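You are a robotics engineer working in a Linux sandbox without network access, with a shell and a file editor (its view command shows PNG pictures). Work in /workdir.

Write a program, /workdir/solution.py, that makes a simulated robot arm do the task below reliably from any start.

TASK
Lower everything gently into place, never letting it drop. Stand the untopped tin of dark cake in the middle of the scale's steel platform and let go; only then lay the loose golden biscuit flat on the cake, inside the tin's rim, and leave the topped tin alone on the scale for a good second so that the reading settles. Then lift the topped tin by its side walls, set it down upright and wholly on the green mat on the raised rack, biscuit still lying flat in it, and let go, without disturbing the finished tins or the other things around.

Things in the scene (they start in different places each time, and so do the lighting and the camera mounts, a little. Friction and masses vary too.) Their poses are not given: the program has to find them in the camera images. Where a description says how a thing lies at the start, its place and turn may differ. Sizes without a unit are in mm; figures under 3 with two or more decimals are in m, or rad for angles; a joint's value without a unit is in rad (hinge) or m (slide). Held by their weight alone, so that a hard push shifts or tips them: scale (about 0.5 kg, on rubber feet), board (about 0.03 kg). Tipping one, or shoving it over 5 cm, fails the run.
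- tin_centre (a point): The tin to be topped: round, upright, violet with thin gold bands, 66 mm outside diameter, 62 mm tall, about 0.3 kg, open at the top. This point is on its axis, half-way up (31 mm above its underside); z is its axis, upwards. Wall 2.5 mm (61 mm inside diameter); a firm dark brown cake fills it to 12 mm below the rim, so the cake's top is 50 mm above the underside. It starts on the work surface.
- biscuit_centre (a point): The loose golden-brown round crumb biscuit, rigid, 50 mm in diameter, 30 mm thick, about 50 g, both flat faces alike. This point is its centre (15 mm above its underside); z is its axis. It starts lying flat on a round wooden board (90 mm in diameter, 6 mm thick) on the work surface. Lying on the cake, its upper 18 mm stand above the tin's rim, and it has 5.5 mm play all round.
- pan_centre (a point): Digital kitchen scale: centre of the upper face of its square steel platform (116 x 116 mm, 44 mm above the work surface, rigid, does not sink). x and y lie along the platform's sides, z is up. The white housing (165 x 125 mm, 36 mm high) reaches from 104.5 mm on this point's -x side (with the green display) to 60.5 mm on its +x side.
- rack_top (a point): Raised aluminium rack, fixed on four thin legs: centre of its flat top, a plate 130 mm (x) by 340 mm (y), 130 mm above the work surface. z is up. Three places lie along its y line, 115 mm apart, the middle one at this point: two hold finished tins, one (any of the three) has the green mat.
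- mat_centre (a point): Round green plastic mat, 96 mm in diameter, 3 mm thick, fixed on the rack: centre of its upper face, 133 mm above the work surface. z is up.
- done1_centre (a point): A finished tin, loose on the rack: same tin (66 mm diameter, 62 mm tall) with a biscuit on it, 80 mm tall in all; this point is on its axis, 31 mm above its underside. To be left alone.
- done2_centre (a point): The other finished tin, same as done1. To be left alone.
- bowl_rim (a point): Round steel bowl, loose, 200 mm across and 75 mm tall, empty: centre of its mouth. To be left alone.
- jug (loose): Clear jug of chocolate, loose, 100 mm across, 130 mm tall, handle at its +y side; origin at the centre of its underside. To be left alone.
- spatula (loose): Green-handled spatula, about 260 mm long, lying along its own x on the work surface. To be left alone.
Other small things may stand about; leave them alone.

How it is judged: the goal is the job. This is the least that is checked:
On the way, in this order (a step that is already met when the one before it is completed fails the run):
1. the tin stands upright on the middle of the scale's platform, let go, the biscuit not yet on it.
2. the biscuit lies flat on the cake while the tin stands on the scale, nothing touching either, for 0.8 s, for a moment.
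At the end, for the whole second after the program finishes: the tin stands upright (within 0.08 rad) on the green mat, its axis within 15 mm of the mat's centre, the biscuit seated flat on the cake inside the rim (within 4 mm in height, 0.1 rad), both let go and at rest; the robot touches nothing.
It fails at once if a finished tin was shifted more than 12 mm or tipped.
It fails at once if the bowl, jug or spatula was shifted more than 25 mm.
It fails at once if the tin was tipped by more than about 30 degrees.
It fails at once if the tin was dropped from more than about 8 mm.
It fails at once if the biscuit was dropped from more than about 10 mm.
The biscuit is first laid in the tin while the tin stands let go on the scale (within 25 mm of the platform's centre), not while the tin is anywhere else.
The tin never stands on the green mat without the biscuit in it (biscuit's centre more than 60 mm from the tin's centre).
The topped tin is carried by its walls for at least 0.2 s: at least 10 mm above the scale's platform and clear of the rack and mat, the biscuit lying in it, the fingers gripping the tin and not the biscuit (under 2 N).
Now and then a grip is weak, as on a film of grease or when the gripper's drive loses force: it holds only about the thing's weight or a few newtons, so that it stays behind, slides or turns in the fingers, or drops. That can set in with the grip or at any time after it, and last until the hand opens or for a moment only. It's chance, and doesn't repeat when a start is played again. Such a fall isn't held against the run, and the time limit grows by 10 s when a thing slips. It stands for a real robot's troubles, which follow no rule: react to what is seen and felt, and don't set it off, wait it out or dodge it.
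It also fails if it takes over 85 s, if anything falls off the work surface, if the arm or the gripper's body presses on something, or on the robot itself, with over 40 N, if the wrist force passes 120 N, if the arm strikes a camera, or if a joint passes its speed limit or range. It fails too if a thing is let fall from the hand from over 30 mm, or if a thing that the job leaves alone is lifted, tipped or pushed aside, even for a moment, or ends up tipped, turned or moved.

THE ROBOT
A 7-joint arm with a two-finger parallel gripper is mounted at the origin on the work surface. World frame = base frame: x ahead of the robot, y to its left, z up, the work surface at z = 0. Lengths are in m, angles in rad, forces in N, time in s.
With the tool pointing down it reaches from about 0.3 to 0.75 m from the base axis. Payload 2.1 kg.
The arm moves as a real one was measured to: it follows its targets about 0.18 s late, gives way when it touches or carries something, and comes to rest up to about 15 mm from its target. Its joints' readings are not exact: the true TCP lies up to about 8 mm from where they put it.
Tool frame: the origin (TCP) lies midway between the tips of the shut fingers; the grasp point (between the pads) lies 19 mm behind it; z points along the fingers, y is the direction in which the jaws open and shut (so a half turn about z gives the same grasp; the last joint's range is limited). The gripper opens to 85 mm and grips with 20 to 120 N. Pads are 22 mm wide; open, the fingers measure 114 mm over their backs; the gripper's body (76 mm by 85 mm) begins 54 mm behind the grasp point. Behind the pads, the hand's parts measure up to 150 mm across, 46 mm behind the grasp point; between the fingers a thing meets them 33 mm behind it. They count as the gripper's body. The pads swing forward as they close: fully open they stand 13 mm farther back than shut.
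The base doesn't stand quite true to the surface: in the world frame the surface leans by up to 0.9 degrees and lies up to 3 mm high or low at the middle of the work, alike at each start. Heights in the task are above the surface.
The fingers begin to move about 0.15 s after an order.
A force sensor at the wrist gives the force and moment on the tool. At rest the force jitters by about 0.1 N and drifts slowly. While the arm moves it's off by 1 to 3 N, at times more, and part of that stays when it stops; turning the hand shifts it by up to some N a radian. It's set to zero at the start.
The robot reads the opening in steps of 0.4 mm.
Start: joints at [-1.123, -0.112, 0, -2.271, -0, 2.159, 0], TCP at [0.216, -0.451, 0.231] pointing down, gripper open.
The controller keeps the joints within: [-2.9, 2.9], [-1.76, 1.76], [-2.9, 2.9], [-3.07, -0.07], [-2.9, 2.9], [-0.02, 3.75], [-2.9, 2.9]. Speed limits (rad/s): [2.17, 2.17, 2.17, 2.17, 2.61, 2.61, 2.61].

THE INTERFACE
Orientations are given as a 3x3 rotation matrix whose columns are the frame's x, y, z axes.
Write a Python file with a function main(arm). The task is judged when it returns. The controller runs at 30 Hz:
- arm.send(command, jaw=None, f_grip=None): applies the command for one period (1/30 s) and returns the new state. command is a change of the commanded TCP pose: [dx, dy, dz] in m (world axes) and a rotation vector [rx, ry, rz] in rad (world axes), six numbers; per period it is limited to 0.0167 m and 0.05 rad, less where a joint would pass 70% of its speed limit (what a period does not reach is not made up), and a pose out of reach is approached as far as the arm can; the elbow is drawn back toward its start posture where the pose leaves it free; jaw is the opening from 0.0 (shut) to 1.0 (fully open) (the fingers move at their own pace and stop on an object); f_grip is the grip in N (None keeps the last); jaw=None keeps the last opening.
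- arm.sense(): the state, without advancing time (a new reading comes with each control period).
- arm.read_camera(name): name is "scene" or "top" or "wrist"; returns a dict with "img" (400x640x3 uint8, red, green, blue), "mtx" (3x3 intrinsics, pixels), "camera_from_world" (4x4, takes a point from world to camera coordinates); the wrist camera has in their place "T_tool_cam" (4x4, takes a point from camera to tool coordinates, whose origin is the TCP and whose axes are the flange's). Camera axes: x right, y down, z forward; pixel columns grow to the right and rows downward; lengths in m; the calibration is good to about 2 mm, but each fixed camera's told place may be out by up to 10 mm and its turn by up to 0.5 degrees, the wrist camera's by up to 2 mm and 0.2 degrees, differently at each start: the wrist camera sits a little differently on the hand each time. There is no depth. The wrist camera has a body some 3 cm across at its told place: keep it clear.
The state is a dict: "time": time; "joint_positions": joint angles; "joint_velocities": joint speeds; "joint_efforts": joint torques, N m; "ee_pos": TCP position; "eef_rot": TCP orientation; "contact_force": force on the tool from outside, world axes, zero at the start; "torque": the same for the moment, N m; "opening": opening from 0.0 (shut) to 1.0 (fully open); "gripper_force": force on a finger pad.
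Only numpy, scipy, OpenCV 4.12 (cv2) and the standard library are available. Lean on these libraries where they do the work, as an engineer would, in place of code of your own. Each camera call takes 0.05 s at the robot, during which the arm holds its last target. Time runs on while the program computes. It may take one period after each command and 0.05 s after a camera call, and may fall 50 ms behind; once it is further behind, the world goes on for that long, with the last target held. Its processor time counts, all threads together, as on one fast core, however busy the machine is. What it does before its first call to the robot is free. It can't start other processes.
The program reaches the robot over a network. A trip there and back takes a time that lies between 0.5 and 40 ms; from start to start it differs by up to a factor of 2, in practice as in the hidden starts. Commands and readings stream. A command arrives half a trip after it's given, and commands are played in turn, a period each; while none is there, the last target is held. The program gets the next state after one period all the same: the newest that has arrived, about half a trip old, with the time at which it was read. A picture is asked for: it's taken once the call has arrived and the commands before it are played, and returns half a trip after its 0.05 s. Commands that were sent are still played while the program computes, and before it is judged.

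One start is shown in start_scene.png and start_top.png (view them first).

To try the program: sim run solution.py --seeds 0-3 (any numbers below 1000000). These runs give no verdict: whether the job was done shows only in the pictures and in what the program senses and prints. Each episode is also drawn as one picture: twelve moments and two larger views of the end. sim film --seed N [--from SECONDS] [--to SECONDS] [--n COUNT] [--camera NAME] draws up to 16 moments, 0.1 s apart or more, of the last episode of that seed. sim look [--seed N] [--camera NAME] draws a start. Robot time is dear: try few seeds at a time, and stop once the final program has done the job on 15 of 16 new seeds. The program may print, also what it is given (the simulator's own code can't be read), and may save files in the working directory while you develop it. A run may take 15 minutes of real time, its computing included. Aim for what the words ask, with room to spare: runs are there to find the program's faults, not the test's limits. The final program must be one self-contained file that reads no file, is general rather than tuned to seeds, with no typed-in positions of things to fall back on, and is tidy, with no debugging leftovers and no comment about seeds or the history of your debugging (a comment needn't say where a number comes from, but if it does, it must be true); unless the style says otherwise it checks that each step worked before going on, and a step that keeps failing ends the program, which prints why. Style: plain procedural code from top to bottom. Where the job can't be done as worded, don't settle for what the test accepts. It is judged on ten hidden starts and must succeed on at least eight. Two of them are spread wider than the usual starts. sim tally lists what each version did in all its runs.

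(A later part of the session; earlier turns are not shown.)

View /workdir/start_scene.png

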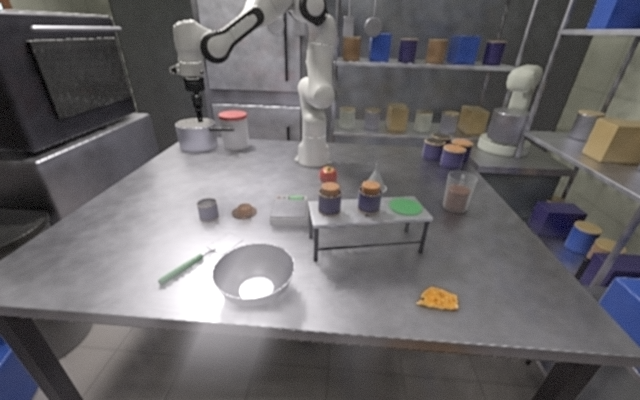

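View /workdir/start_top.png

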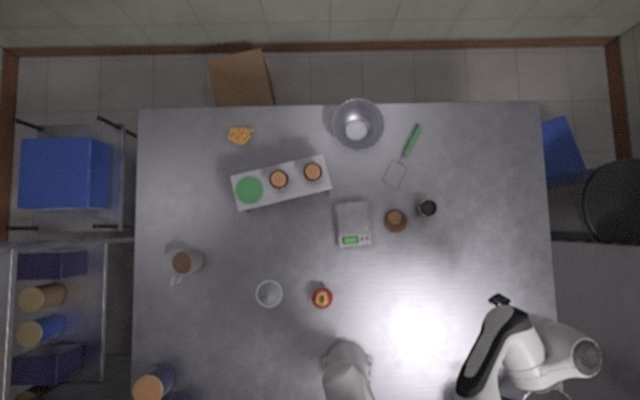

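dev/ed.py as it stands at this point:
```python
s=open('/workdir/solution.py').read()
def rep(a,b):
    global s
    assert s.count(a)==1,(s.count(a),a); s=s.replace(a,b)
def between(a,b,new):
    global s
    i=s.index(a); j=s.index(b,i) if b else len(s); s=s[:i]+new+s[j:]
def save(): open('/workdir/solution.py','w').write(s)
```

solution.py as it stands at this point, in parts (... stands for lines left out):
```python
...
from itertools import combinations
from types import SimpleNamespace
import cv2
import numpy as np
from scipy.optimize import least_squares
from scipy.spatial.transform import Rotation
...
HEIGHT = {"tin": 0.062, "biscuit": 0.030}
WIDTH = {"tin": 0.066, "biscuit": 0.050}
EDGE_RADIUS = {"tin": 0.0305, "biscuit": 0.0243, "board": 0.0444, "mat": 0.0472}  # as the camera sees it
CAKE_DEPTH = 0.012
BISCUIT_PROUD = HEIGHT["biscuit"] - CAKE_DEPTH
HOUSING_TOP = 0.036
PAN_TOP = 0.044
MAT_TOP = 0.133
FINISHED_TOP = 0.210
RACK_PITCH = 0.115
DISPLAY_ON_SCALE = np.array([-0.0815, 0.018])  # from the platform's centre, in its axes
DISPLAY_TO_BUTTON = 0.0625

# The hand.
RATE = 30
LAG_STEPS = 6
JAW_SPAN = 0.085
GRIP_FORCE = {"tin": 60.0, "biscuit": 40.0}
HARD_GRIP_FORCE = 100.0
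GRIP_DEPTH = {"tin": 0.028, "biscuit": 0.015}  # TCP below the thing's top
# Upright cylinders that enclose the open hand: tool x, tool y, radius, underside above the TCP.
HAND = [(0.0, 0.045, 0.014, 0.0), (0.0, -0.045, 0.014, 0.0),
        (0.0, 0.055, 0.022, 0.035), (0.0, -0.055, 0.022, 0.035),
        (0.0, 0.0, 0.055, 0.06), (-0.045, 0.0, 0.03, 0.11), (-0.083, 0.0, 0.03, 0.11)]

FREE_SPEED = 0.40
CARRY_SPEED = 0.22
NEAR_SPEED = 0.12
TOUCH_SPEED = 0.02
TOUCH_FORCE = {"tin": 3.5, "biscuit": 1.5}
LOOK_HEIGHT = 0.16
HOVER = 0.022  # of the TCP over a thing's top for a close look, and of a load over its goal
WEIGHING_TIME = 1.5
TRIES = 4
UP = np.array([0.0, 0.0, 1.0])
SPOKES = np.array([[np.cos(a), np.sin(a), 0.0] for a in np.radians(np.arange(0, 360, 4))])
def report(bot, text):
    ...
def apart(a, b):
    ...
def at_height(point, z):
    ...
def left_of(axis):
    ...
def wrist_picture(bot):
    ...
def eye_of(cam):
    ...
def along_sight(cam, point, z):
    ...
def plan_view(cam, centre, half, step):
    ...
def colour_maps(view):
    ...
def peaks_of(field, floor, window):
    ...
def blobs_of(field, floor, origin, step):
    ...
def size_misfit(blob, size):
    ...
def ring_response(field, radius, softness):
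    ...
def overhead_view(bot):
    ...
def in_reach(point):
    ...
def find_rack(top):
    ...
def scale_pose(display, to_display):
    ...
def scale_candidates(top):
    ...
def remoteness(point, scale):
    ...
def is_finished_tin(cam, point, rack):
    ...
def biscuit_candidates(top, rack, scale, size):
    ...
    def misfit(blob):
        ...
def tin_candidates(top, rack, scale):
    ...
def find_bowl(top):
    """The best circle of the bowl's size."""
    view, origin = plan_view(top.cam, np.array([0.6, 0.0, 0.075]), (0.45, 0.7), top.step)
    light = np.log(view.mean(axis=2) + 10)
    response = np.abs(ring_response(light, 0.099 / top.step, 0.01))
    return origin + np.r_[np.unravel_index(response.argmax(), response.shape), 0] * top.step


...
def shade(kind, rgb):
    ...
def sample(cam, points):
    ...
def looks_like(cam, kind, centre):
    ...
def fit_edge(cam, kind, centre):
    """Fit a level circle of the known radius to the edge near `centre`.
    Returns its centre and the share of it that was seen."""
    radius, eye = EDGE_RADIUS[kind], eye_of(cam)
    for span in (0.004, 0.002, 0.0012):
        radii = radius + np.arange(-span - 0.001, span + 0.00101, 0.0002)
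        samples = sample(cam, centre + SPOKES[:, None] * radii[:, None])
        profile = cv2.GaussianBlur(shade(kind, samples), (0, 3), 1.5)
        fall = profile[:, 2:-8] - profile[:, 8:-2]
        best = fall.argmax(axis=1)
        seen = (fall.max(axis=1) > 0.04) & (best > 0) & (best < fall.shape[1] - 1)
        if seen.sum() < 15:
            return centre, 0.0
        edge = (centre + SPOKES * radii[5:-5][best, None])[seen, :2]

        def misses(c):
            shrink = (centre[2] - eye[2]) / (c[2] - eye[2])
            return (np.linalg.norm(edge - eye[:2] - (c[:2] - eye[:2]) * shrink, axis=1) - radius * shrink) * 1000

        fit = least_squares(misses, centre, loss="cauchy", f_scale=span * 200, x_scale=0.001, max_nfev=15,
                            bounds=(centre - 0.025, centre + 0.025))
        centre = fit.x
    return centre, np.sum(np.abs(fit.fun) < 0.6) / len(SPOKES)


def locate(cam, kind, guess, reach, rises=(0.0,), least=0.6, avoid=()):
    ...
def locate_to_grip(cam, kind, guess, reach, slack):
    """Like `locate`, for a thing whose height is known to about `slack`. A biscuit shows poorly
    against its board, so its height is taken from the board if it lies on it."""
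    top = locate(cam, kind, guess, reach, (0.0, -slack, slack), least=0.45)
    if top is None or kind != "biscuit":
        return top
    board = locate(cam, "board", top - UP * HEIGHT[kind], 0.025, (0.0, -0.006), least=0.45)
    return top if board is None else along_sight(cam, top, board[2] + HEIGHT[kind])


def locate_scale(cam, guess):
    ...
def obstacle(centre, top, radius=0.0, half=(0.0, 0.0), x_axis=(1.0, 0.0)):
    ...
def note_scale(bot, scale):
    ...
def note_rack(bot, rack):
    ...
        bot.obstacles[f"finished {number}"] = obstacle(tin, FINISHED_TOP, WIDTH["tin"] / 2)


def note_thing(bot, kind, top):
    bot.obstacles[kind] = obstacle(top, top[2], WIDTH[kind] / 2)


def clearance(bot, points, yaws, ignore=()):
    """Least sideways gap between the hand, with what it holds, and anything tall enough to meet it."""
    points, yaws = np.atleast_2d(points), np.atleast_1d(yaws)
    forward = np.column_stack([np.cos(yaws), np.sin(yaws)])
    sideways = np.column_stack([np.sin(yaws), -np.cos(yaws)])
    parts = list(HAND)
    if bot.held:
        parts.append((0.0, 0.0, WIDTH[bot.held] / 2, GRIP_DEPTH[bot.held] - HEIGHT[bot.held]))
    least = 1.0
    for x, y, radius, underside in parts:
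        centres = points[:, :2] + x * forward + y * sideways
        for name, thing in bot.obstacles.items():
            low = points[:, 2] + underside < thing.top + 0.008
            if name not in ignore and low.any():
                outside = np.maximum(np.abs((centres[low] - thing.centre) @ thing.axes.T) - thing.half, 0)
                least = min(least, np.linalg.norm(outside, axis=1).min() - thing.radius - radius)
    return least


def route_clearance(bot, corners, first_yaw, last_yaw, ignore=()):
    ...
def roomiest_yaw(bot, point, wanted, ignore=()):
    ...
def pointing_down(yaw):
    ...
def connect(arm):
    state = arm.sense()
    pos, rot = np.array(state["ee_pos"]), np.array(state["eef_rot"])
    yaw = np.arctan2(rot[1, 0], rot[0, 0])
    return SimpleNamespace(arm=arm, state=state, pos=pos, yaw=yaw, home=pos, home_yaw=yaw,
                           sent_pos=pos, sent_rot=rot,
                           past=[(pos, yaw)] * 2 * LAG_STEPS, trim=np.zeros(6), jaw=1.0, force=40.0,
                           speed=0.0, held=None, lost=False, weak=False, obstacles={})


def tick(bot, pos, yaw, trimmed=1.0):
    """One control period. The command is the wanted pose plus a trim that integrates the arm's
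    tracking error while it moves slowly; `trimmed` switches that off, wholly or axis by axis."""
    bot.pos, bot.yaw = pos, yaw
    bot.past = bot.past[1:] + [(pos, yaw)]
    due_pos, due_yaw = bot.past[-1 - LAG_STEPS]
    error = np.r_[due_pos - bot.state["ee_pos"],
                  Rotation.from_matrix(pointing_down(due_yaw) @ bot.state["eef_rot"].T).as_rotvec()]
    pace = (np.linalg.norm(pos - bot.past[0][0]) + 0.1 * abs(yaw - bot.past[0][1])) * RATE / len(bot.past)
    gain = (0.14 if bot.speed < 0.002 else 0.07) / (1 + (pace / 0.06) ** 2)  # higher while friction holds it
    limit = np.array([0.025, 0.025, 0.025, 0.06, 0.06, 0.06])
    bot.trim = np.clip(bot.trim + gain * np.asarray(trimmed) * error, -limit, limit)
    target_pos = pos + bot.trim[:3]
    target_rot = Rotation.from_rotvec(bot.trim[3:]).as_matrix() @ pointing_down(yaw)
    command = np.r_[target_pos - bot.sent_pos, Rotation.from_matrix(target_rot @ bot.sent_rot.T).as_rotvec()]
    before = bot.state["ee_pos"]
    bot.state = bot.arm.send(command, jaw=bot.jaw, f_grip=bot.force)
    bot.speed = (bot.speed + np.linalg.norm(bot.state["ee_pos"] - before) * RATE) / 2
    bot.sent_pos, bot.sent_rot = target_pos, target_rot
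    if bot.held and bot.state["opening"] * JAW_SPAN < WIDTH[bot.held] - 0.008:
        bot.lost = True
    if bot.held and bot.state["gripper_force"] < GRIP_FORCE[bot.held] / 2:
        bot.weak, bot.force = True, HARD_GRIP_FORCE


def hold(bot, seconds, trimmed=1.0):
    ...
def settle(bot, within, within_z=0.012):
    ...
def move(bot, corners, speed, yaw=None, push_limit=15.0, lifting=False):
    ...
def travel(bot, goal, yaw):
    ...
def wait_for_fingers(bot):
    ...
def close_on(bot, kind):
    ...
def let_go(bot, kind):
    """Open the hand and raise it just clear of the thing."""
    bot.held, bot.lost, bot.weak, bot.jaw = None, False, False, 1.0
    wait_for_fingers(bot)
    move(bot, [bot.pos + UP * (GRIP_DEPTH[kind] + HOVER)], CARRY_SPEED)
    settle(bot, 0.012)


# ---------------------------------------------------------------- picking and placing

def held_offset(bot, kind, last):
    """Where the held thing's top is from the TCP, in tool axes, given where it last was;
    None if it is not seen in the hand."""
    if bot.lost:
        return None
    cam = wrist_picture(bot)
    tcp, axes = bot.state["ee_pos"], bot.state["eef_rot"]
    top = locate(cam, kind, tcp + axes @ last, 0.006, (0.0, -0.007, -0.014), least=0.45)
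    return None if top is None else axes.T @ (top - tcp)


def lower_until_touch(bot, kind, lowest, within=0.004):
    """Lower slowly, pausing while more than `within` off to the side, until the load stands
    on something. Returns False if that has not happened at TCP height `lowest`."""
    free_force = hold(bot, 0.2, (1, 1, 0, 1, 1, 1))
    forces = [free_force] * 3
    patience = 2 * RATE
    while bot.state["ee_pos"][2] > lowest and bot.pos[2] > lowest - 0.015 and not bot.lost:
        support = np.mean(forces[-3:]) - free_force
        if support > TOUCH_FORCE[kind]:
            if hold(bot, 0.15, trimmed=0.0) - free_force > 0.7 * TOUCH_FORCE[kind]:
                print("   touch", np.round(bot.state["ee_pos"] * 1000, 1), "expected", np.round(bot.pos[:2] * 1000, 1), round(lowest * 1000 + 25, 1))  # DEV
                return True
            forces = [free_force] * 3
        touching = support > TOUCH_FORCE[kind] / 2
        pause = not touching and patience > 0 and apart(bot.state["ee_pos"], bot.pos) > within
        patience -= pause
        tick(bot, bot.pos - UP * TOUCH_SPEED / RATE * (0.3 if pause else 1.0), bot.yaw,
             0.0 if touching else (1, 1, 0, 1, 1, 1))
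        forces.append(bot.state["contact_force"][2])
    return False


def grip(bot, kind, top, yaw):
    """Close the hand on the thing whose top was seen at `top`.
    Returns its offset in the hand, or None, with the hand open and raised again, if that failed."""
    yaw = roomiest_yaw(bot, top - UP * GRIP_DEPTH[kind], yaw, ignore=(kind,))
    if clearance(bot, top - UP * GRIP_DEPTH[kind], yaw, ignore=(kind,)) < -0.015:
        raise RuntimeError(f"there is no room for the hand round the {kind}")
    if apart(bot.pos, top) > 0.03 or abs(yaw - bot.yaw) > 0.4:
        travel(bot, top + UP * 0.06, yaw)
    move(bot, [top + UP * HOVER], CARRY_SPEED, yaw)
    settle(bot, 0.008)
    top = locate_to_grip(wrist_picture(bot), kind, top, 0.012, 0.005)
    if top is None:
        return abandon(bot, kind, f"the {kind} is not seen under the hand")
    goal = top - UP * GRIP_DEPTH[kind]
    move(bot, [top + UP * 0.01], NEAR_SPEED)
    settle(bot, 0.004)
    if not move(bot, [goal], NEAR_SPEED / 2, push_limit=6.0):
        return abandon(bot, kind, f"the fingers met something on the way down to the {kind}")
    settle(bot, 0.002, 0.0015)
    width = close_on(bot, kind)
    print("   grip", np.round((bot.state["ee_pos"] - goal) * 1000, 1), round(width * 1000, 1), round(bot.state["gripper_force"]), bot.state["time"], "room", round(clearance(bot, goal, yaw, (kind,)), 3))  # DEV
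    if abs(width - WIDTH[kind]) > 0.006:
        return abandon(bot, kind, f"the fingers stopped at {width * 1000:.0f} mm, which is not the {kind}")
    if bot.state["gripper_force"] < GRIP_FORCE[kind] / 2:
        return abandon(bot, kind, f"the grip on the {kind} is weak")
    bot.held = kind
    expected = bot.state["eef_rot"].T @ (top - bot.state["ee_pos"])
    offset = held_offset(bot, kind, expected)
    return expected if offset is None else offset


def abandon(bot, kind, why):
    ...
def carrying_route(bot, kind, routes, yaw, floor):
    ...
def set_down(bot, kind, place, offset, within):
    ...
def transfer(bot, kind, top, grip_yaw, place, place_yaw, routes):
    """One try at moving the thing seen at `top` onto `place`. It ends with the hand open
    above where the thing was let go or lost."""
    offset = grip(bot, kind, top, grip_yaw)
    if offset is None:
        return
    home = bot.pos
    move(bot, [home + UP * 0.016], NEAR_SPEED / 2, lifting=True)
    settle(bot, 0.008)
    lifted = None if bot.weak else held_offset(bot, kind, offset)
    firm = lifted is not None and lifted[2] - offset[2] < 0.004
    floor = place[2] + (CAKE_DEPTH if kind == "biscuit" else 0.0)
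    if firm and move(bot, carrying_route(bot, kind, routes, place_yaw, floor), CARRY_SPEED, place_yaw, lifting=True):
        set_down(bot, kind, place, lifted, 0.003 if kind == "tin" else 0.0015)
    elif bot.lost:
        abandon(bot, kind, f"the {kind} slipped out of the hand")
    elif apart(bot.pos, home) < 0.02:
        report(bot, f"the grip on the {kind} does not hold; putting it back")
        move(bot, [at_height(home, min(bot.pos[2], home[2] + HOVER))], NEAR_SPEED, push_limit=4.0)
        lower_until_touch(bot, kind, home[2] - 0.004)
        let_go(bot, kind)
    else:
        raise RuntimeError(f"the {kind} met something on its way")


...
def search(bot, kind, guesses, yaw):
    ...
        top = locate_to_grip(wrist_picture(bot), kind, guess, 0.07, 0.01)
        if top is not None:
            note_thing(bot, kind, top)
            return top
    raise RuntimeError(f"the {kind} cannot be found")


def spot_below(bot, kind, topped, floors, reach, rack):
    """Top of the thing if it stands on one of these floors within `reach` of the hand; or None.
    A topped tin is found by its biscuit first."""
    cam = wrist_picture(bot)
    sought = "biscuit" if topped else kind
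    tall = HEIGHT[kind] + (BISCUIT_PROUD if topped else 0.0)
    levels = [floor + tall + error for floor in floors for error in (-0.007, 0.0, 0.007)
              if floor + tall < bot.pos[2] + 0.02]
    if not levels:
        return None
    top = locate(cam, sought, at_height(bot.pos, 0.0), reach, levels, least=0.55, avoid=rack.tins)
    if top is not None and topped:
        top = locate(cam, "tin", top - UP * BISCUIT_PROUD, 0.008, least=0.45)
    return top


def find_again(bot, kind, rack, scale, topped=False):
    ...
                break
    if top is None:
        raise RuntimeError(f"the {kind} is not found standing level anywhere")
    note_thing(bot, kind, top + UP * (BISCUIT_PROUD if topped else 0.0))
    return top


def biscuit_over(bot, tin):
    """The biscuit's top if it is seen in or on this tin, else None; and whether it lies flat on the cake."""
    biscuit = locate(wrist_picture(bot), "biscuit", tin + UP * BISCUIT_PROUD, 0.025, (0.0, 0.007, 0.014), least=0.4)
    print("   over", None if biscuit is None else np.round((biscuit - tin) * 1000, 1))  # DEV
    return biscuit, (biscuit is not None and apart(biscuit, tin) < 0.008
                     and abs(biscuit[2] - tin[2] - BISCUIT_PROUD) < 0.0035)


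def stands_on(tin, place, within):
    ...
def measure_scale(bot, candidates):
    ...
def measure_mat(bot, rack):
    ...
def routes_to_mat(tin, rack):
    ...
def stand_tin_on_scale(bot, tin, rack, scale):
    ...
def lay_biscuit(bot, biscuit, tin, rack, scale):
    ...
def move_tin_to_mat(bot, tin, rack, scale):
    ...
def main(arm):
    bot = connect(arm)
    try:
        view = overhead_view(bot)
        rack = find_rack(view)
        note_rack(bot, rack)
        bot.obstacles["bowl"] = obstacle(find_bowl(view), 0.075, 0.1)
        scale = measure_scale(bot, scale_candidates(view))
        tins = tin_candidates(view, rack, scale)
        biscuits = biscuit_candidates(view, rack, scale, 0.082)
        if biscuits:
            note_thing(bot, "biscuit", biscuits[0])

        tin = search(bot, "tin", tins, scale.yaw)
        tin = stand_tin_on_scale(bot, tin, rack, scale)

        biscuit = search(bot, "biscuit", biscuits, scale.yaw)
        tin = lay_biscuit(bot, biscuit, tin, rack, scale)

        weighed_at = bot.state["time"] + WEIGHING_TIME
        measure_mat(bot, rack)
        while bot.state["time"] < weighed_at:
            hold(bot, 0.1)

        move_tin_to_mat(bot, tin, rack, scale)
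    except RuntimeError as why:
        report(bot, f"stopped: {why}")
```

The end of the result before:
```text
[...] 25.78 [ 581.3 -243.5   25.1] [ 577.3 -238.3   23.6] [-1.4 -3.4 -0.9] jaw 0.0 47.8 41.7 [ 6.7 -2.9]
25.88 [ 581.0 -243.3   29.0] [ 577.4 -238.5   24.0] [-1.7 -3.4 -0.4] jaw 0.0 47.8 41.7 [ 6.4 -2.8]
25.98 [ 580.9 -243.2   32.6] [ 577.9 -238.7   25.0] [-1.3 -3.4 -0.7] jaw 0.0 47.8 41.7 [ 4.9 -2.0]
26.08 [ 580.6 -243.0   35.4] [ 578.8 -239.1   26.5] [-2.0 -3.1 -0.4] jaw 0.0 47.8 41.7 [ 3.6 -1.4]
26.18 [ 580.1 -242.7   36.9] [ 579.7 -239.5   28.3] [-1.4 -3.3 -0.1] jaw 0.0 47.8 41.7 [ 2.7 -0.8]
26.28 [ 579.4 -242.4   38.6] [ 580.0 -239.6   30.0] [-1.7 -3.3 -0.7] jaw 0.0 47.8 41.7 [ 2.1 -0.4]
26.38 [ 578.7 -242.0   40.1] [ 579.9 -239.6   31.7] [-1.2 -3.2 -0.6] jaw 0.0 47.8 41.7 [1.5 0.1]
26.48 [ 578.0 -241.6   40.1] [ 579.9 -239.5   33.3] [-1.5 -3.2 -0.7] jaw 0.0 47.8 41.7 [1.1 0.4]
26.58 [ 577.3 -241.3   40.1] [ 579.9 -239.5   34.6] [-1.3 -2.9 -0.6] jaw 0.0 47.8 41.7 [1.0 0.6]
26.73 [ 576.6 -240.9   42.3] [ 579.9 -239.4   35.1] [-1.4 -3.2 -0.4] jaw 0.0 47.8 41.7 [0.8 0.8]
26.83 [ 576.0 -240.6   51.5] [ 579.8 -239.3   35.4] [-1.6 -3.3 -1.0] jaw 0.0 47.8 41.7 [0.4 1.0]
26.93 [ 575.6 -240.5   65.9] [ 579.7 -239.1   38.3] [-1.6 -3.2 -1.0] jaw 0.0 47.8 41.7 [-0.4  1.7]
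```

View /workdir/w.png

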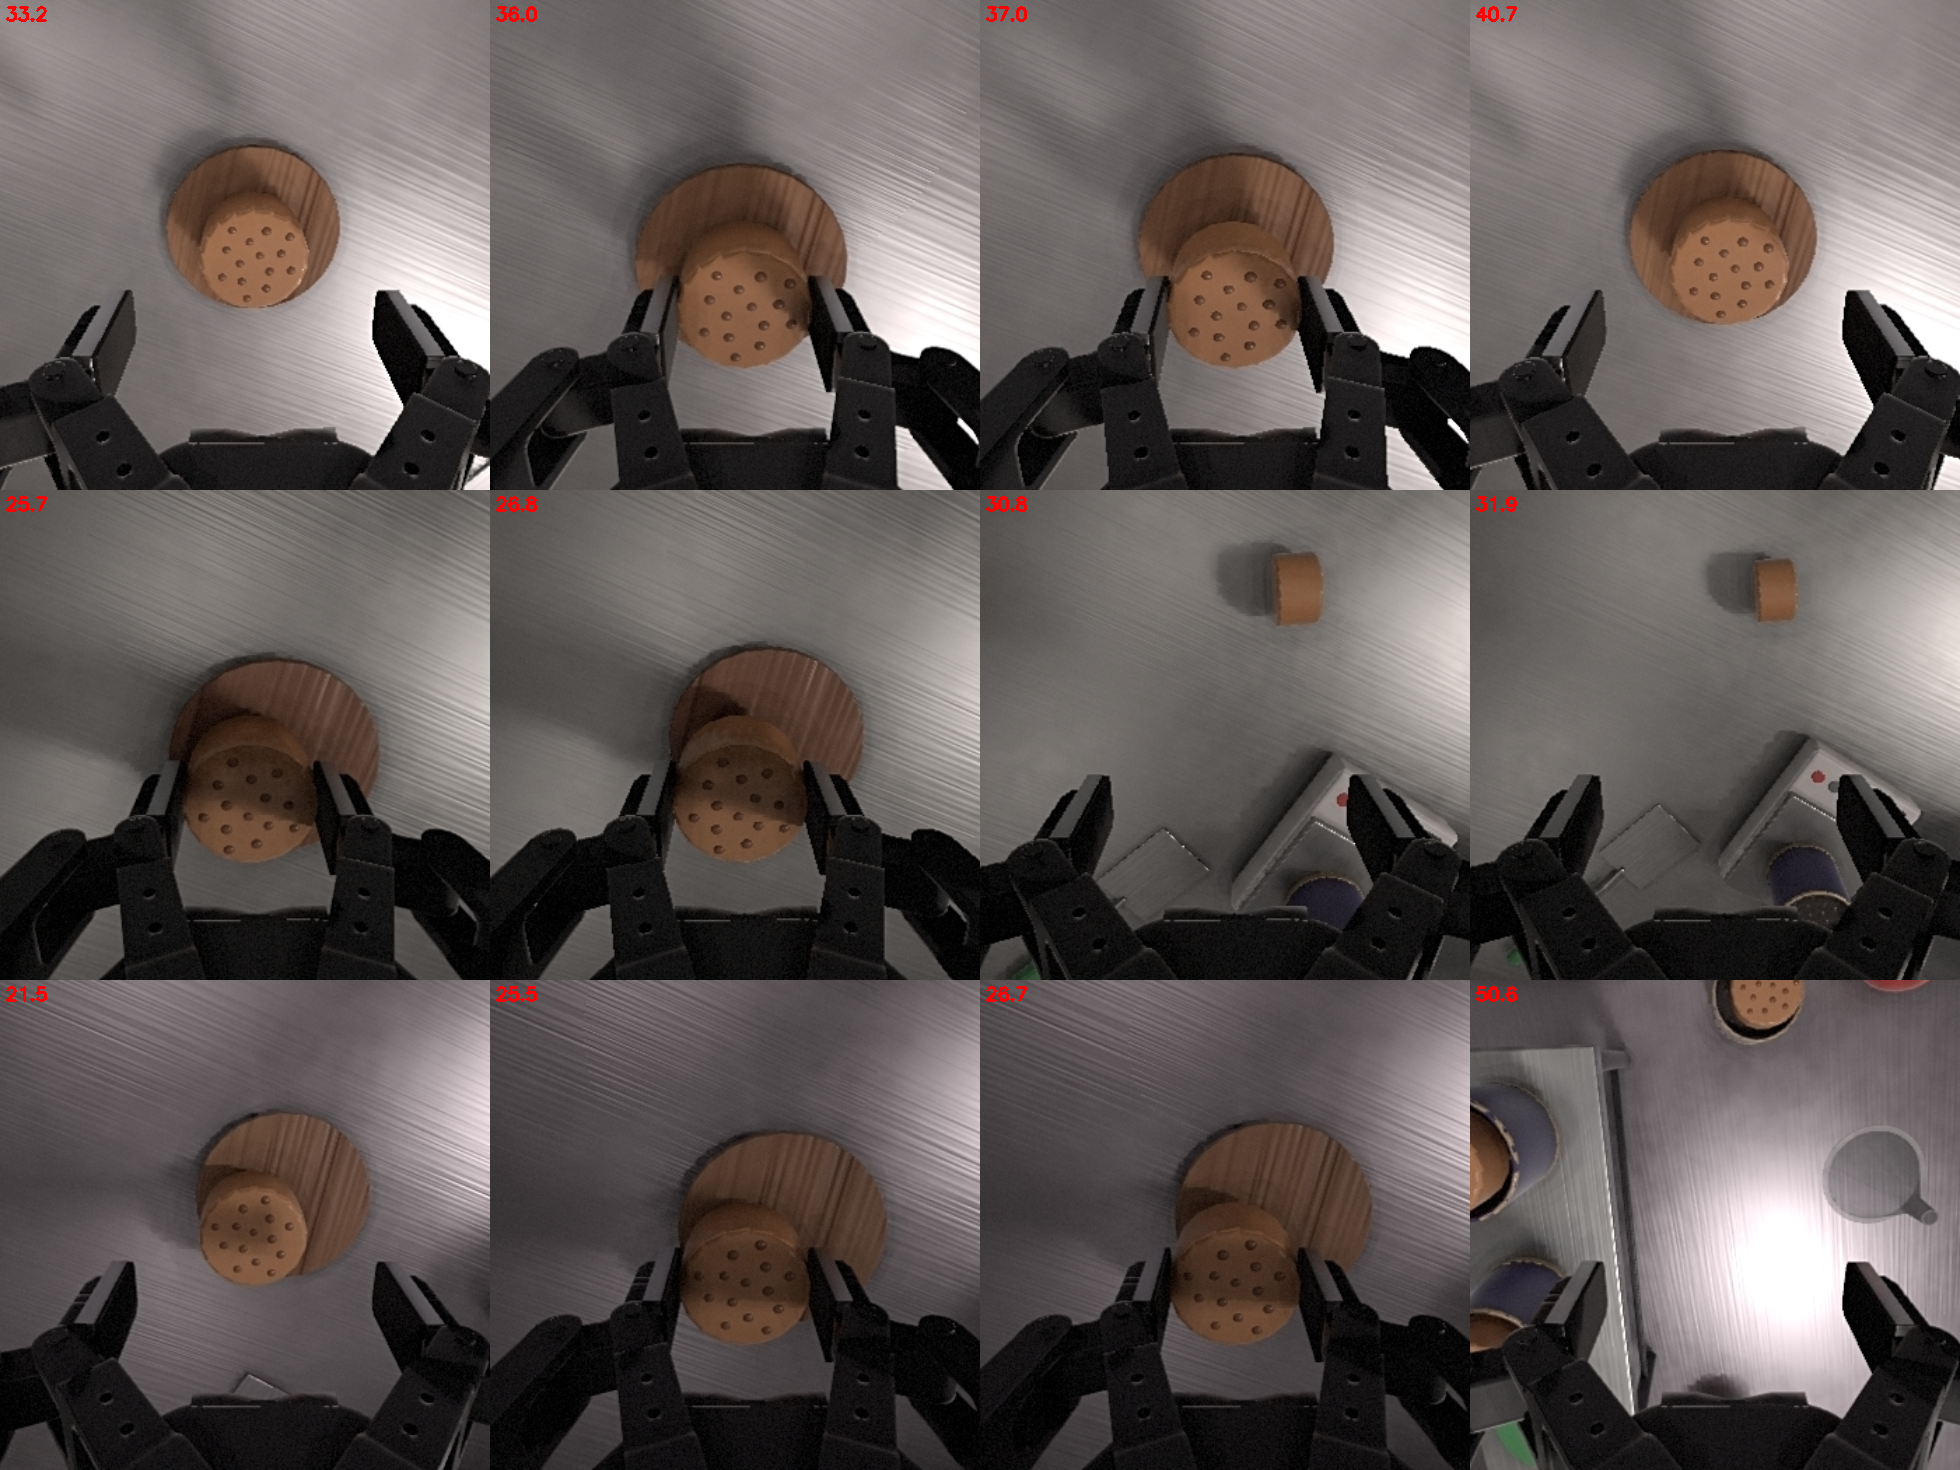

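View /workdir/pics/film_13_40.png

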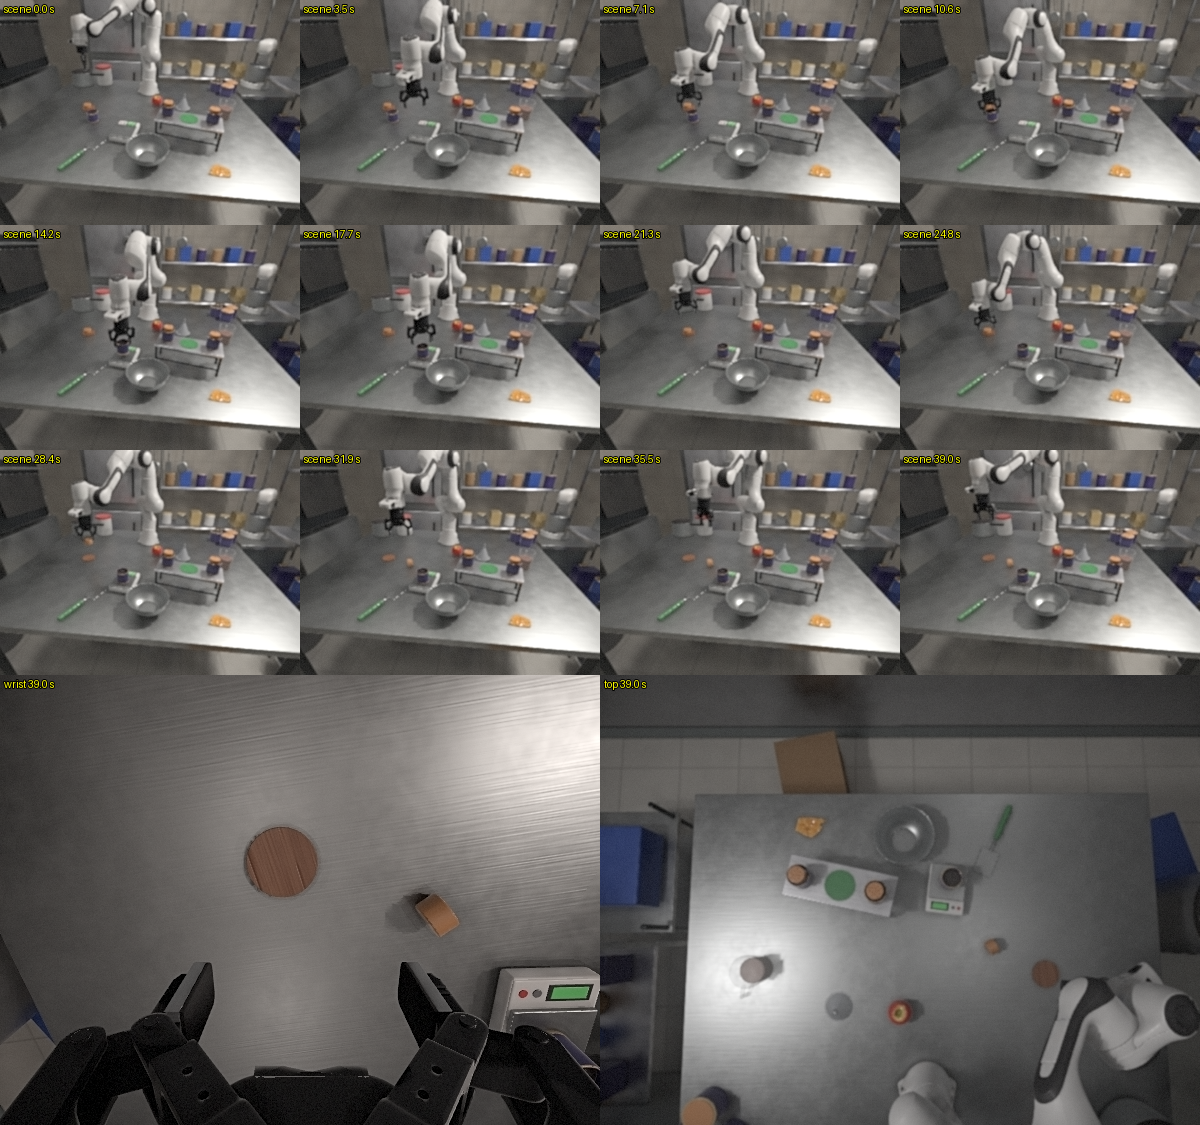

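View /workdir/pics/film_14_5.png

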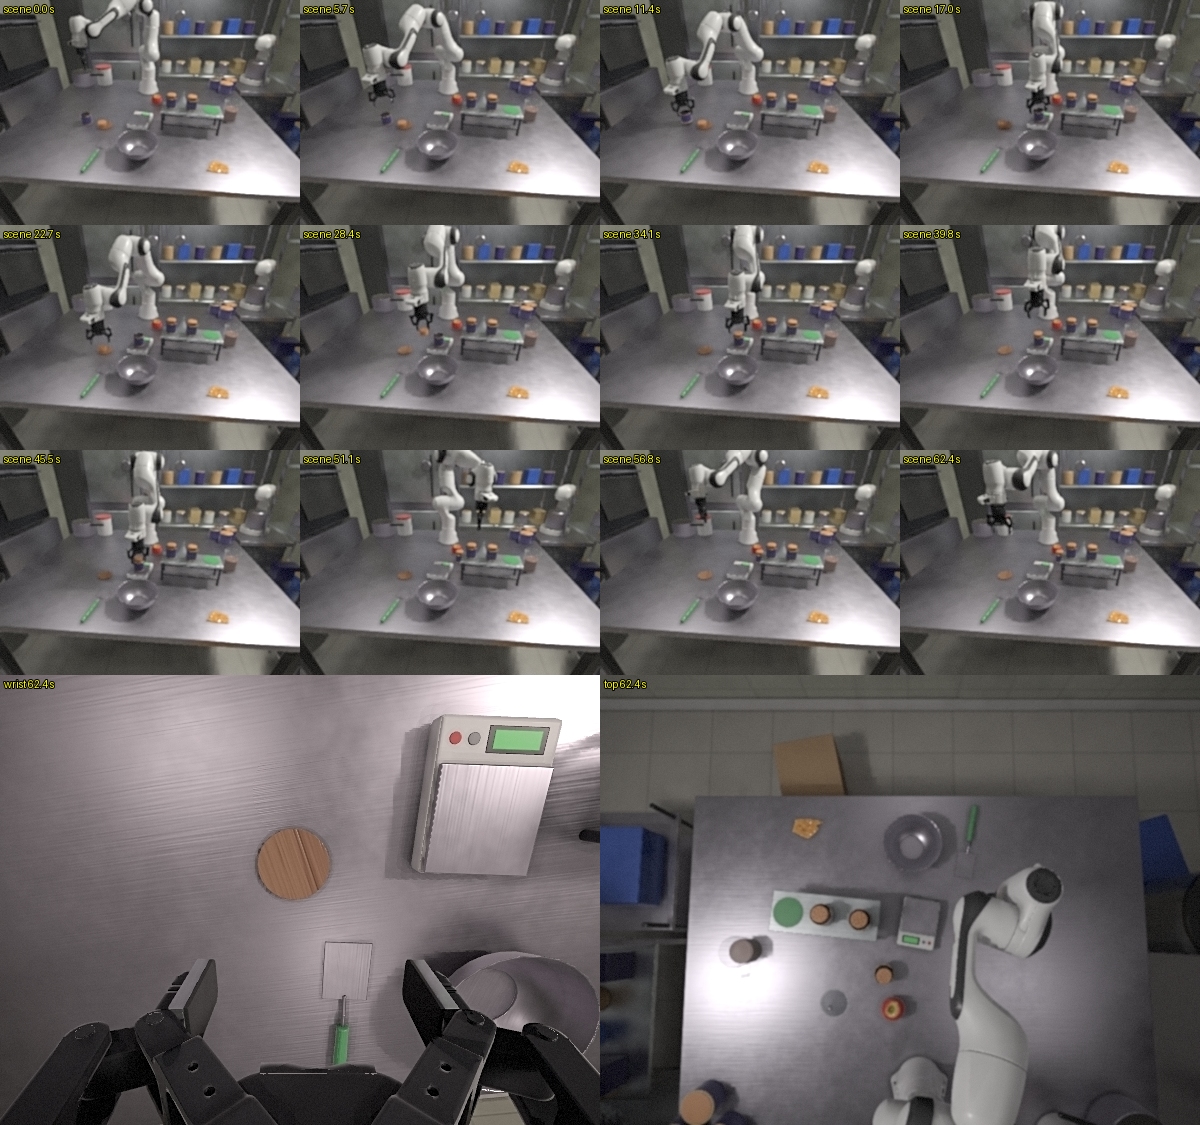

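```bash
cd /workdir/dev; python3 - <<'E'
from ed import *
rep('''    for span in (0.004,''','''    usable = np.ones(len(SPOKES), bool)
    if kind == "biscuit":  # where its side shows, its bevelled edge has no sharp outline
        usable = SPOKES @ (eye - centre) < NEAR * apart(eye, centre) + 0.012
    for span in (0.004,''')
rep("seen = (fall.max","seen = usable & (fall.max")
rep("/ len(SPOKES)\n","/ usable.sum()\n")
rep("TRIES = 4\n","TRIES = 4\nNEAR = 0.3\n")
save()
E
cd ..; cat > dev/bis3.py <<'E'
import sys; sys.path.insert(0,'/workdir')
from solution import *
import solution; solution.print=lambda *a:None
import pickle,glob
np.set_printoptions(precision=1,suppress=True,floatmode='fixed',linewidth=200)
D=[]
for f in sorted(glob.glob('data/r_*')):
    d=pickle.load(open(f,'rb')); W=[(c,s) for n,c,s in d['shots'] if n=='wrist']; g=None
    for k,(c,s) in enumerate(W):
        if 0.5<s['opening']<0.62:
            if g is None: g=dict(pre=W[k-1],held=[],true=None); D.append(g)
            g['held'].append((c,s))
        elif g is not None:
            if g['held'][-1][1]['ee_pos'][2]>0.12 and 'INJ' not in f:
                t0=g['held'][-1][1]['time']; L=[r for _,j,r in d['log'] if t0<r['time']<s['time'] and r['gripper_force']>20]
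                g['touch']=L[-1]['ee_pos'][2]
            g=None
def cam_of(c,s): return wrist_picture(SimpleNamespace(arm=SimpleNamespace(read_camera=lambda n:c,sense=lambda:s)))
for near in (2,0.3,0.0):
  solution.NEAR=near; print('NEAR',near)
  for g in D:
    out=[]; true=np.nan
    for c,s in g['held']:
        cam=cam_of(c,s); t=locate(cam,'biscuit',s['ee_pos']+UP*.015,0.006,(0,-.007,-.014),least=.45)
        out.append(np.nan if t is None else (t-s['ee_pos'])[2]*1000)
    if 'touch' in g:
        r=locate(cam,'tin',at_height(s['ee_pos'],.108),0.012,least=.4)
        if r is not None: true=(r[2]+.018-g['touch'])*1000
    s0=g['held'][0][1]; cam=cam_of(*g['pre']); b=locate(cam,'biscuit',s0['ee_pos']+UP*.015,0.012,(0,-.005,.005),least=.45)
    w=None if b is None else locate(cam,'board',b-UP*.03,0.025,(0,-.006),least=.45)
    print('true %.1f'%true,'pre',None if b is None else round((b-s0['ee_pos'])[2]*1000,1),'board',None if w is None else round((w-s0['ee_pos'])[2]*1000+30,1),np.array(out))
E
python3 dev/bis3.py
```

```text
NEAR 2
true 18.0 pre 16.6 board 17.7 [17.1 17.2 17.5 17.8]
true 15.5 pre 15.5 board 15.2 [15.8 15.9 15.4]
true nan pre 15.0 board 16.1 [15.0 14.9]
true 14.1 pre 14.3 board 15.1 [13.5 13.2 14.0]
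true 13.3 pre 13.0 board 12.0 [13.6 13.8 13.1]
true 18.8 pre 14.7 board 18.5 [16.3 16.3 19.3 18.8]
true 16.0 pre 14.4 board 14.7 [13.2 13.9 15.1 14.8]
true 10.0 pre 14.4 board 10.4 [ 9.7  9.4 10.2  9.9]
true 13.9 pre 14.5 board 13.1 [14.2 14.4 13.7 13.5]
true nan pre 12.9 board 16.2 [15.2  9.6]
true nan pre 11.6 board 15.1 [14.0  8.9]
true nan pre 9.7 board 14.7 [13.9  8.0]
true 13.7 pre 9.4 board 15.0 [12.6  7.3 14.0 13.9]
true nan pre 17.4 board 15.8 [13.1 16.8]
true 12.0 pre 10.8 board 13.1 [10.8 10.4 10.5 10.7]
NEAR 0.3
true 18.0 pre 16.3 board 17.7 [16.5 15.6 17.1 16.7]
true 15.5 pre 14.0 board 15.0 [14.4 14.3 14.2]
true nan pre 15.2 board 16.0 [13.8 13.6]
true 14.1 pre 14.8 board 15.1 [12.7 12.3 13.1]
true 13.3 pre 12.7 board 12.1 [12.6 12.3 12.3]
true 18.8 pre 21.4 board 18.5 [17.3 17.6 16.9 17.2]
true 16.0 pre 13.1 board 14.7 [ 8.0 11.0 13.1 13.1]
true 10.0 pre 23.0 board 10.6 [8.5 8.1 8.8 8.8]
true 13.9 pre 14.7 board 13.2 [13.3 13.6 13.1 12.8]
true nan pre 10.3 board 16.1 [14.0 13.3]
true nan pre 11.6 board 15.1 [12.9 12.3]
true nan pre 10.4 board 14.7 [12.6 12.0]
true 13.7 pre 10.1 board 14.8 [11.5 11.1 11.8 11.9]
true nan pre 15.8 board 15.5 [12.9 12.6]
true 12.0 pre 10.8 board 12.2 [7.4 7.7 7.5 7.2]
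NEAR 0.0
true 18.0 pre 15.7 board 17.7 [16.1 15.3 16.8 16.8]
true 15.5 pre 12.9 board 15.1 [13.4 13.3 13.0]
true nan pre 14.9 board 16.0 [13.7 13.8]
true 14.1 pre 14.4 board 15.0 [12.9 11.9 12.7]
true 13.3 pre 11.2 board 12.0 [11.7 11.7 11.5]
true 18.8 pre 21.8 board 18.6 [18.0 18.2 16.0 16.2]
true 16.0 pre 12.3 board 15.0 [14.9 10.8 11.8 12.5]
true 10.0 pre 22.2 board 10.6 [9.0 7.9 8.5 8.4]
true 13.9 pre 13.0 board 13.2 [12.8 13.0 11.7 11.6]
true nan pre 9.2 board 16.1 [14.3 13.2]
true nan pre 8.4 board 15.2 [12.7 12.0]
true nan pre 11.5 board 14.6 [12.6 11.8]
true 13.7 pre 10.2 board 14.9 [11.5 10.6 11.7 11.6]
true nan pre 15.3 board 15.8 [13.1 12.6]
true 12.0 pre 10.1 board 13.1 [7.5 7.6 8.0 7.9]
```

```bash
cd /workdir/dev; python3 - <<'E'
from ed import *
between("    usable = np.ones","    for span in (0.004,","")
rep("seen = usable & (fall.max","seen = (fall.max")
rep("/ usable.sum()\n","/ len(SPOKES)\n")
rep("NEAR = 0.3\n","")
rep('"biscuit": 0.015}  # TCP','"biscuit": 0.016}  # TCP')
between("def held_offset","def lower_until",'''def held_offset(bot, kind, last, kept_axis=0):
    """Where the held thing's top is from the TCP, in tool axes; None if it is not seen in the hand.
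    The camera gives its direction far better than its distance, so one coordinate is kept
    from `last`: by default x, which does not change when it slides down the pads."""
    if bot.lost:
        return None
    cam = wrist_picture(bot)
    tcp, axes = bot.state["ee_pos"], bot.state["eef_rot"]
    top = locate(cam, kind, tcp + axes @ last, 0.006, (0.0, -0.007, -0.014), least=0.45)
    if top is None:
        return None
    eye = cam["T_tool_cam"][:3, 3]
    sight = axes.T @ (top - tcp) - eye
    return eye + sight * (last[kept_axis] - eye[kept_axis]) / sight[kept_axis]


''')
rep("held_offset(bot, kind, expected)","held_offset(bot, kind, expected, kept_axis=2)")
rep("    firm = lifted","    print('   lifted', np.round(offset * 1000, 1), None if lifted is None else np.round(lifted * 1000, 1))  # DEV\n    firm = lifted")
rep('''    if bot.held and bot.state["opening"] * JAW_SPAN < WIDTH[bot.held] - 0.008:
        bot.lost = True
''','''    if bot.held and not bot.lost and bot.state["opening"] * JAW_SPAN < WIDTH[bot.held] - 0.008:
        bot.lost, bot.parted_at = True, bot.past[0][0]
''')
rep('''    bot.held, bot.lost, bot.weak, bot.jaw =''','''    if not bot.lost:
        bot.parted_at = bot.pos
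    bot.held, bot.lost, bot.weak, bot.jaw =''')
rep("lost=False, weak=False,","lost=False, weak=False, parted_at=pos,")
between("def spot_below","def biscuit_over",'''def spot_from_above(bot, kind, topped, point, floors, rack):
    """Top of the thing if it stands on one of these floors near `point`; or None.
    A topped tin is found by its biscuit first."""
    over_rack = clearance(bot, at_height(point, LOOK_HEIGHT), bot.yaw, ignore=(kind,)) < 0.02
    travel(bot, at_height(point, FINISHED_TOP + 0.05 if over_rack else LOOK_HEIGHT + 0.02), bot.yaw)
    cam = wrist_picture(bot)
    tops = np.array([floor + HEIGHT[kind] for floor in floors if floor + HEIGHT[kind] < bot.pos[2]])
    proud = BISCUIT_PROUD if topped else 0.0
    levels = np.concatenate([tops + proud + error for error in (-0.007, 0.0, 0.007)])
    top = locate(cam, "biscuit" if topped else kind, at_height(point, 0.0), 0.14, levels,
                 least=0.55, avoid=rack.tins)
    if top is None or not topped:
        return top
    rim_height = tops[np.abs(tops + proud - top[2]).argmin()]
    guess = along_sight(cam, top, rim_height + proud) - UP * proud
    return locate(cam, "tin", guess, 0.01, (0.0, -0.007, 0.007), least=0.45)


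def find_again(bot, kind, rack, scale, topped=False):
    """Find the thing after the hand has let go of it or lost it: right under the hand,
    else round where they parted, else with the overhead camera. Returns its top."""
    top = locate_to_grip(wrist_picture(bot), kind, bot.pos - UP * HOVER, 0.012, 0.005)
    floors = [0.0, scale.pan[2], rack.mat[2] if topped else HOUSING_TOP]
    if top is None:
        top = spot_from_above(bot, kind, topped, bot.parted_at, floors, rack)
    if top is None:
        travel(bot, bot.home, bot.home_yaw)
        view = overhead_view(bot)
        if kind == "tin" and not topped:
            guesses = tin_candidates(view, rack, scale)
        else:
            guesses = biscuit_candidates(view, rack, scale, 0.055)
        for guess in guesses[:2]:
            if top is None:
                top = spot_from_above(bot, kind, topped, guess, floors, rack)
    if top is None:
        raise RuntimeError(f"the {kind} is not found standing level anywhere")
    note_thing(bot, kind, top + UP * (BISCUIT_PROUD if topped else 0.0))
    return top


''')
rep('''    if top is None or kind != "biscuit":
        return top
    board''','''    if top is None or kind != "biscuit" or top[2] > PAN_TOP + 0.01:
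        return top
    board''')
rep('''def clearance(''','''def note_clutter(bot, top, rack, known):
    """Note the bowl, and every strongly coloured thing that is not at one of the known places."""
    bot.obstacles["bowl"] = obstacle(find_bowl(top), BOWL_TOP, BOWL_RADIUS)
    for number, blob in enumerate(top.warm):
        if (blob.size[0] > 0.04 and top.maps.warm[blob.mask].mean() > 0.2
                and not is_finished_tin(top.cam, blob.centre, rack)
                and all(apart(blob.centre, place) > 0.06 for place in known)):
            bot.obstacles[f"clutter {number}"] = obstacle(blob.centre, CLUTTER_TOP, blob.size[1] / 2)


def clearance(''')
rep("RACK_PITCH = 0.115\n","RACK_PITCH = 0.115\nBOWL_TOP, BOWL_RADIUS = 0.075, 0.1\nCLUTTER_TOP = 0.1  # assumed for things of unknown height\n")
rep("np.array([0.6, 0.0, 0.075])","np.array([0.6, 0.0, BOWL_TOP])"); rep("0.099 / top.step","BOWL_RADIUS / top.step")
rep('''        bot.obstacles["bowl"] = obstacle(find_bowl(view), 0.075, 0.1)
''','')
rep('''        if biscuits:
            note_thing''','''        note_clutter(bot, view, rack, biscuits[:1])
        if biscuits:
            note_thing''')
rep('''    bot.obstacles[kind] = obstacle(top, top[2], WIDTH[kind] / 2)
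''','''    for name in [name for name in bot.obstacles if name.startswith("clutter")]:
        if apart(bot.obstacles[name].centre, top) < 0.04:
            del bot.obstacles[name]
    bot.obstacles[kind] = obstacle(top, top[2], WIDTH[kind] / 2)
''')
save()
E
cd ..; cat > dev/bis4.py <<'E'
exec(open('dev/bis3.py').read().split('for near in')[0])
for g in D:
    mk=lambda c,s:SimpleNamespace(arm=SimpleNamespace(read_camera=lambda n:c,sense=lambda:s),lost=False)
    s0=g['held'][0][1]; b=locate_to_grip(cam_of(*g['pre']),'biscuit',s0['ee_pos']+UP*.015,0.012,.005)
    o=held_offset(mk(*g['held'][0]),'biscuit',s0['eef_rot'].T@(b-s0['ee_pos']),2)
    print(o*1000,np.array([held_offset(mk(c,s),'biscuit',o)[2]-o[2] for c,s in g['held'][1:]])*1000)
E
python3 dev/bis4.py
```

```text
[ -1.0   0.8 -17.7] [-0.0  0.2  0.2]
[ -1.2  -0.6 -15.2] [-0.0 -0.3]
[ -2.1  -0.3 -16.1] [-0.1]
[ -1.7  -0.2 -15.1] [0.1 0.2]
[ -0.6  -1.1 -12.0] [-0.0 -0.2]
[ -2.1  -0.3 -18.5] [0.1 0.2 0.1]
[  0.8  -0.3 -14.7] [-0.3 -0.4 -0.3]
[  0.6  -1.6 -10.4] [-0.0 -0.2 -0.2]
[ -0.4  -1.1 -13.1] [ 0.0 -0.1 -0.1]
[ -2.1  -0.5 -16.2] [-2.0]
[ -0.8  -0.5 -15.1] [-1.9]
[ -1.8  -0.4 -14.7] [-1.9]
[ -1.4  -0.4 -15.0] [-2.1 -0.0  0.2]
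[  0.2   0.8 -15.8] [1.2]
[ -0.8  -0.9 -13.1] [0.0 0.1 0.1]
```

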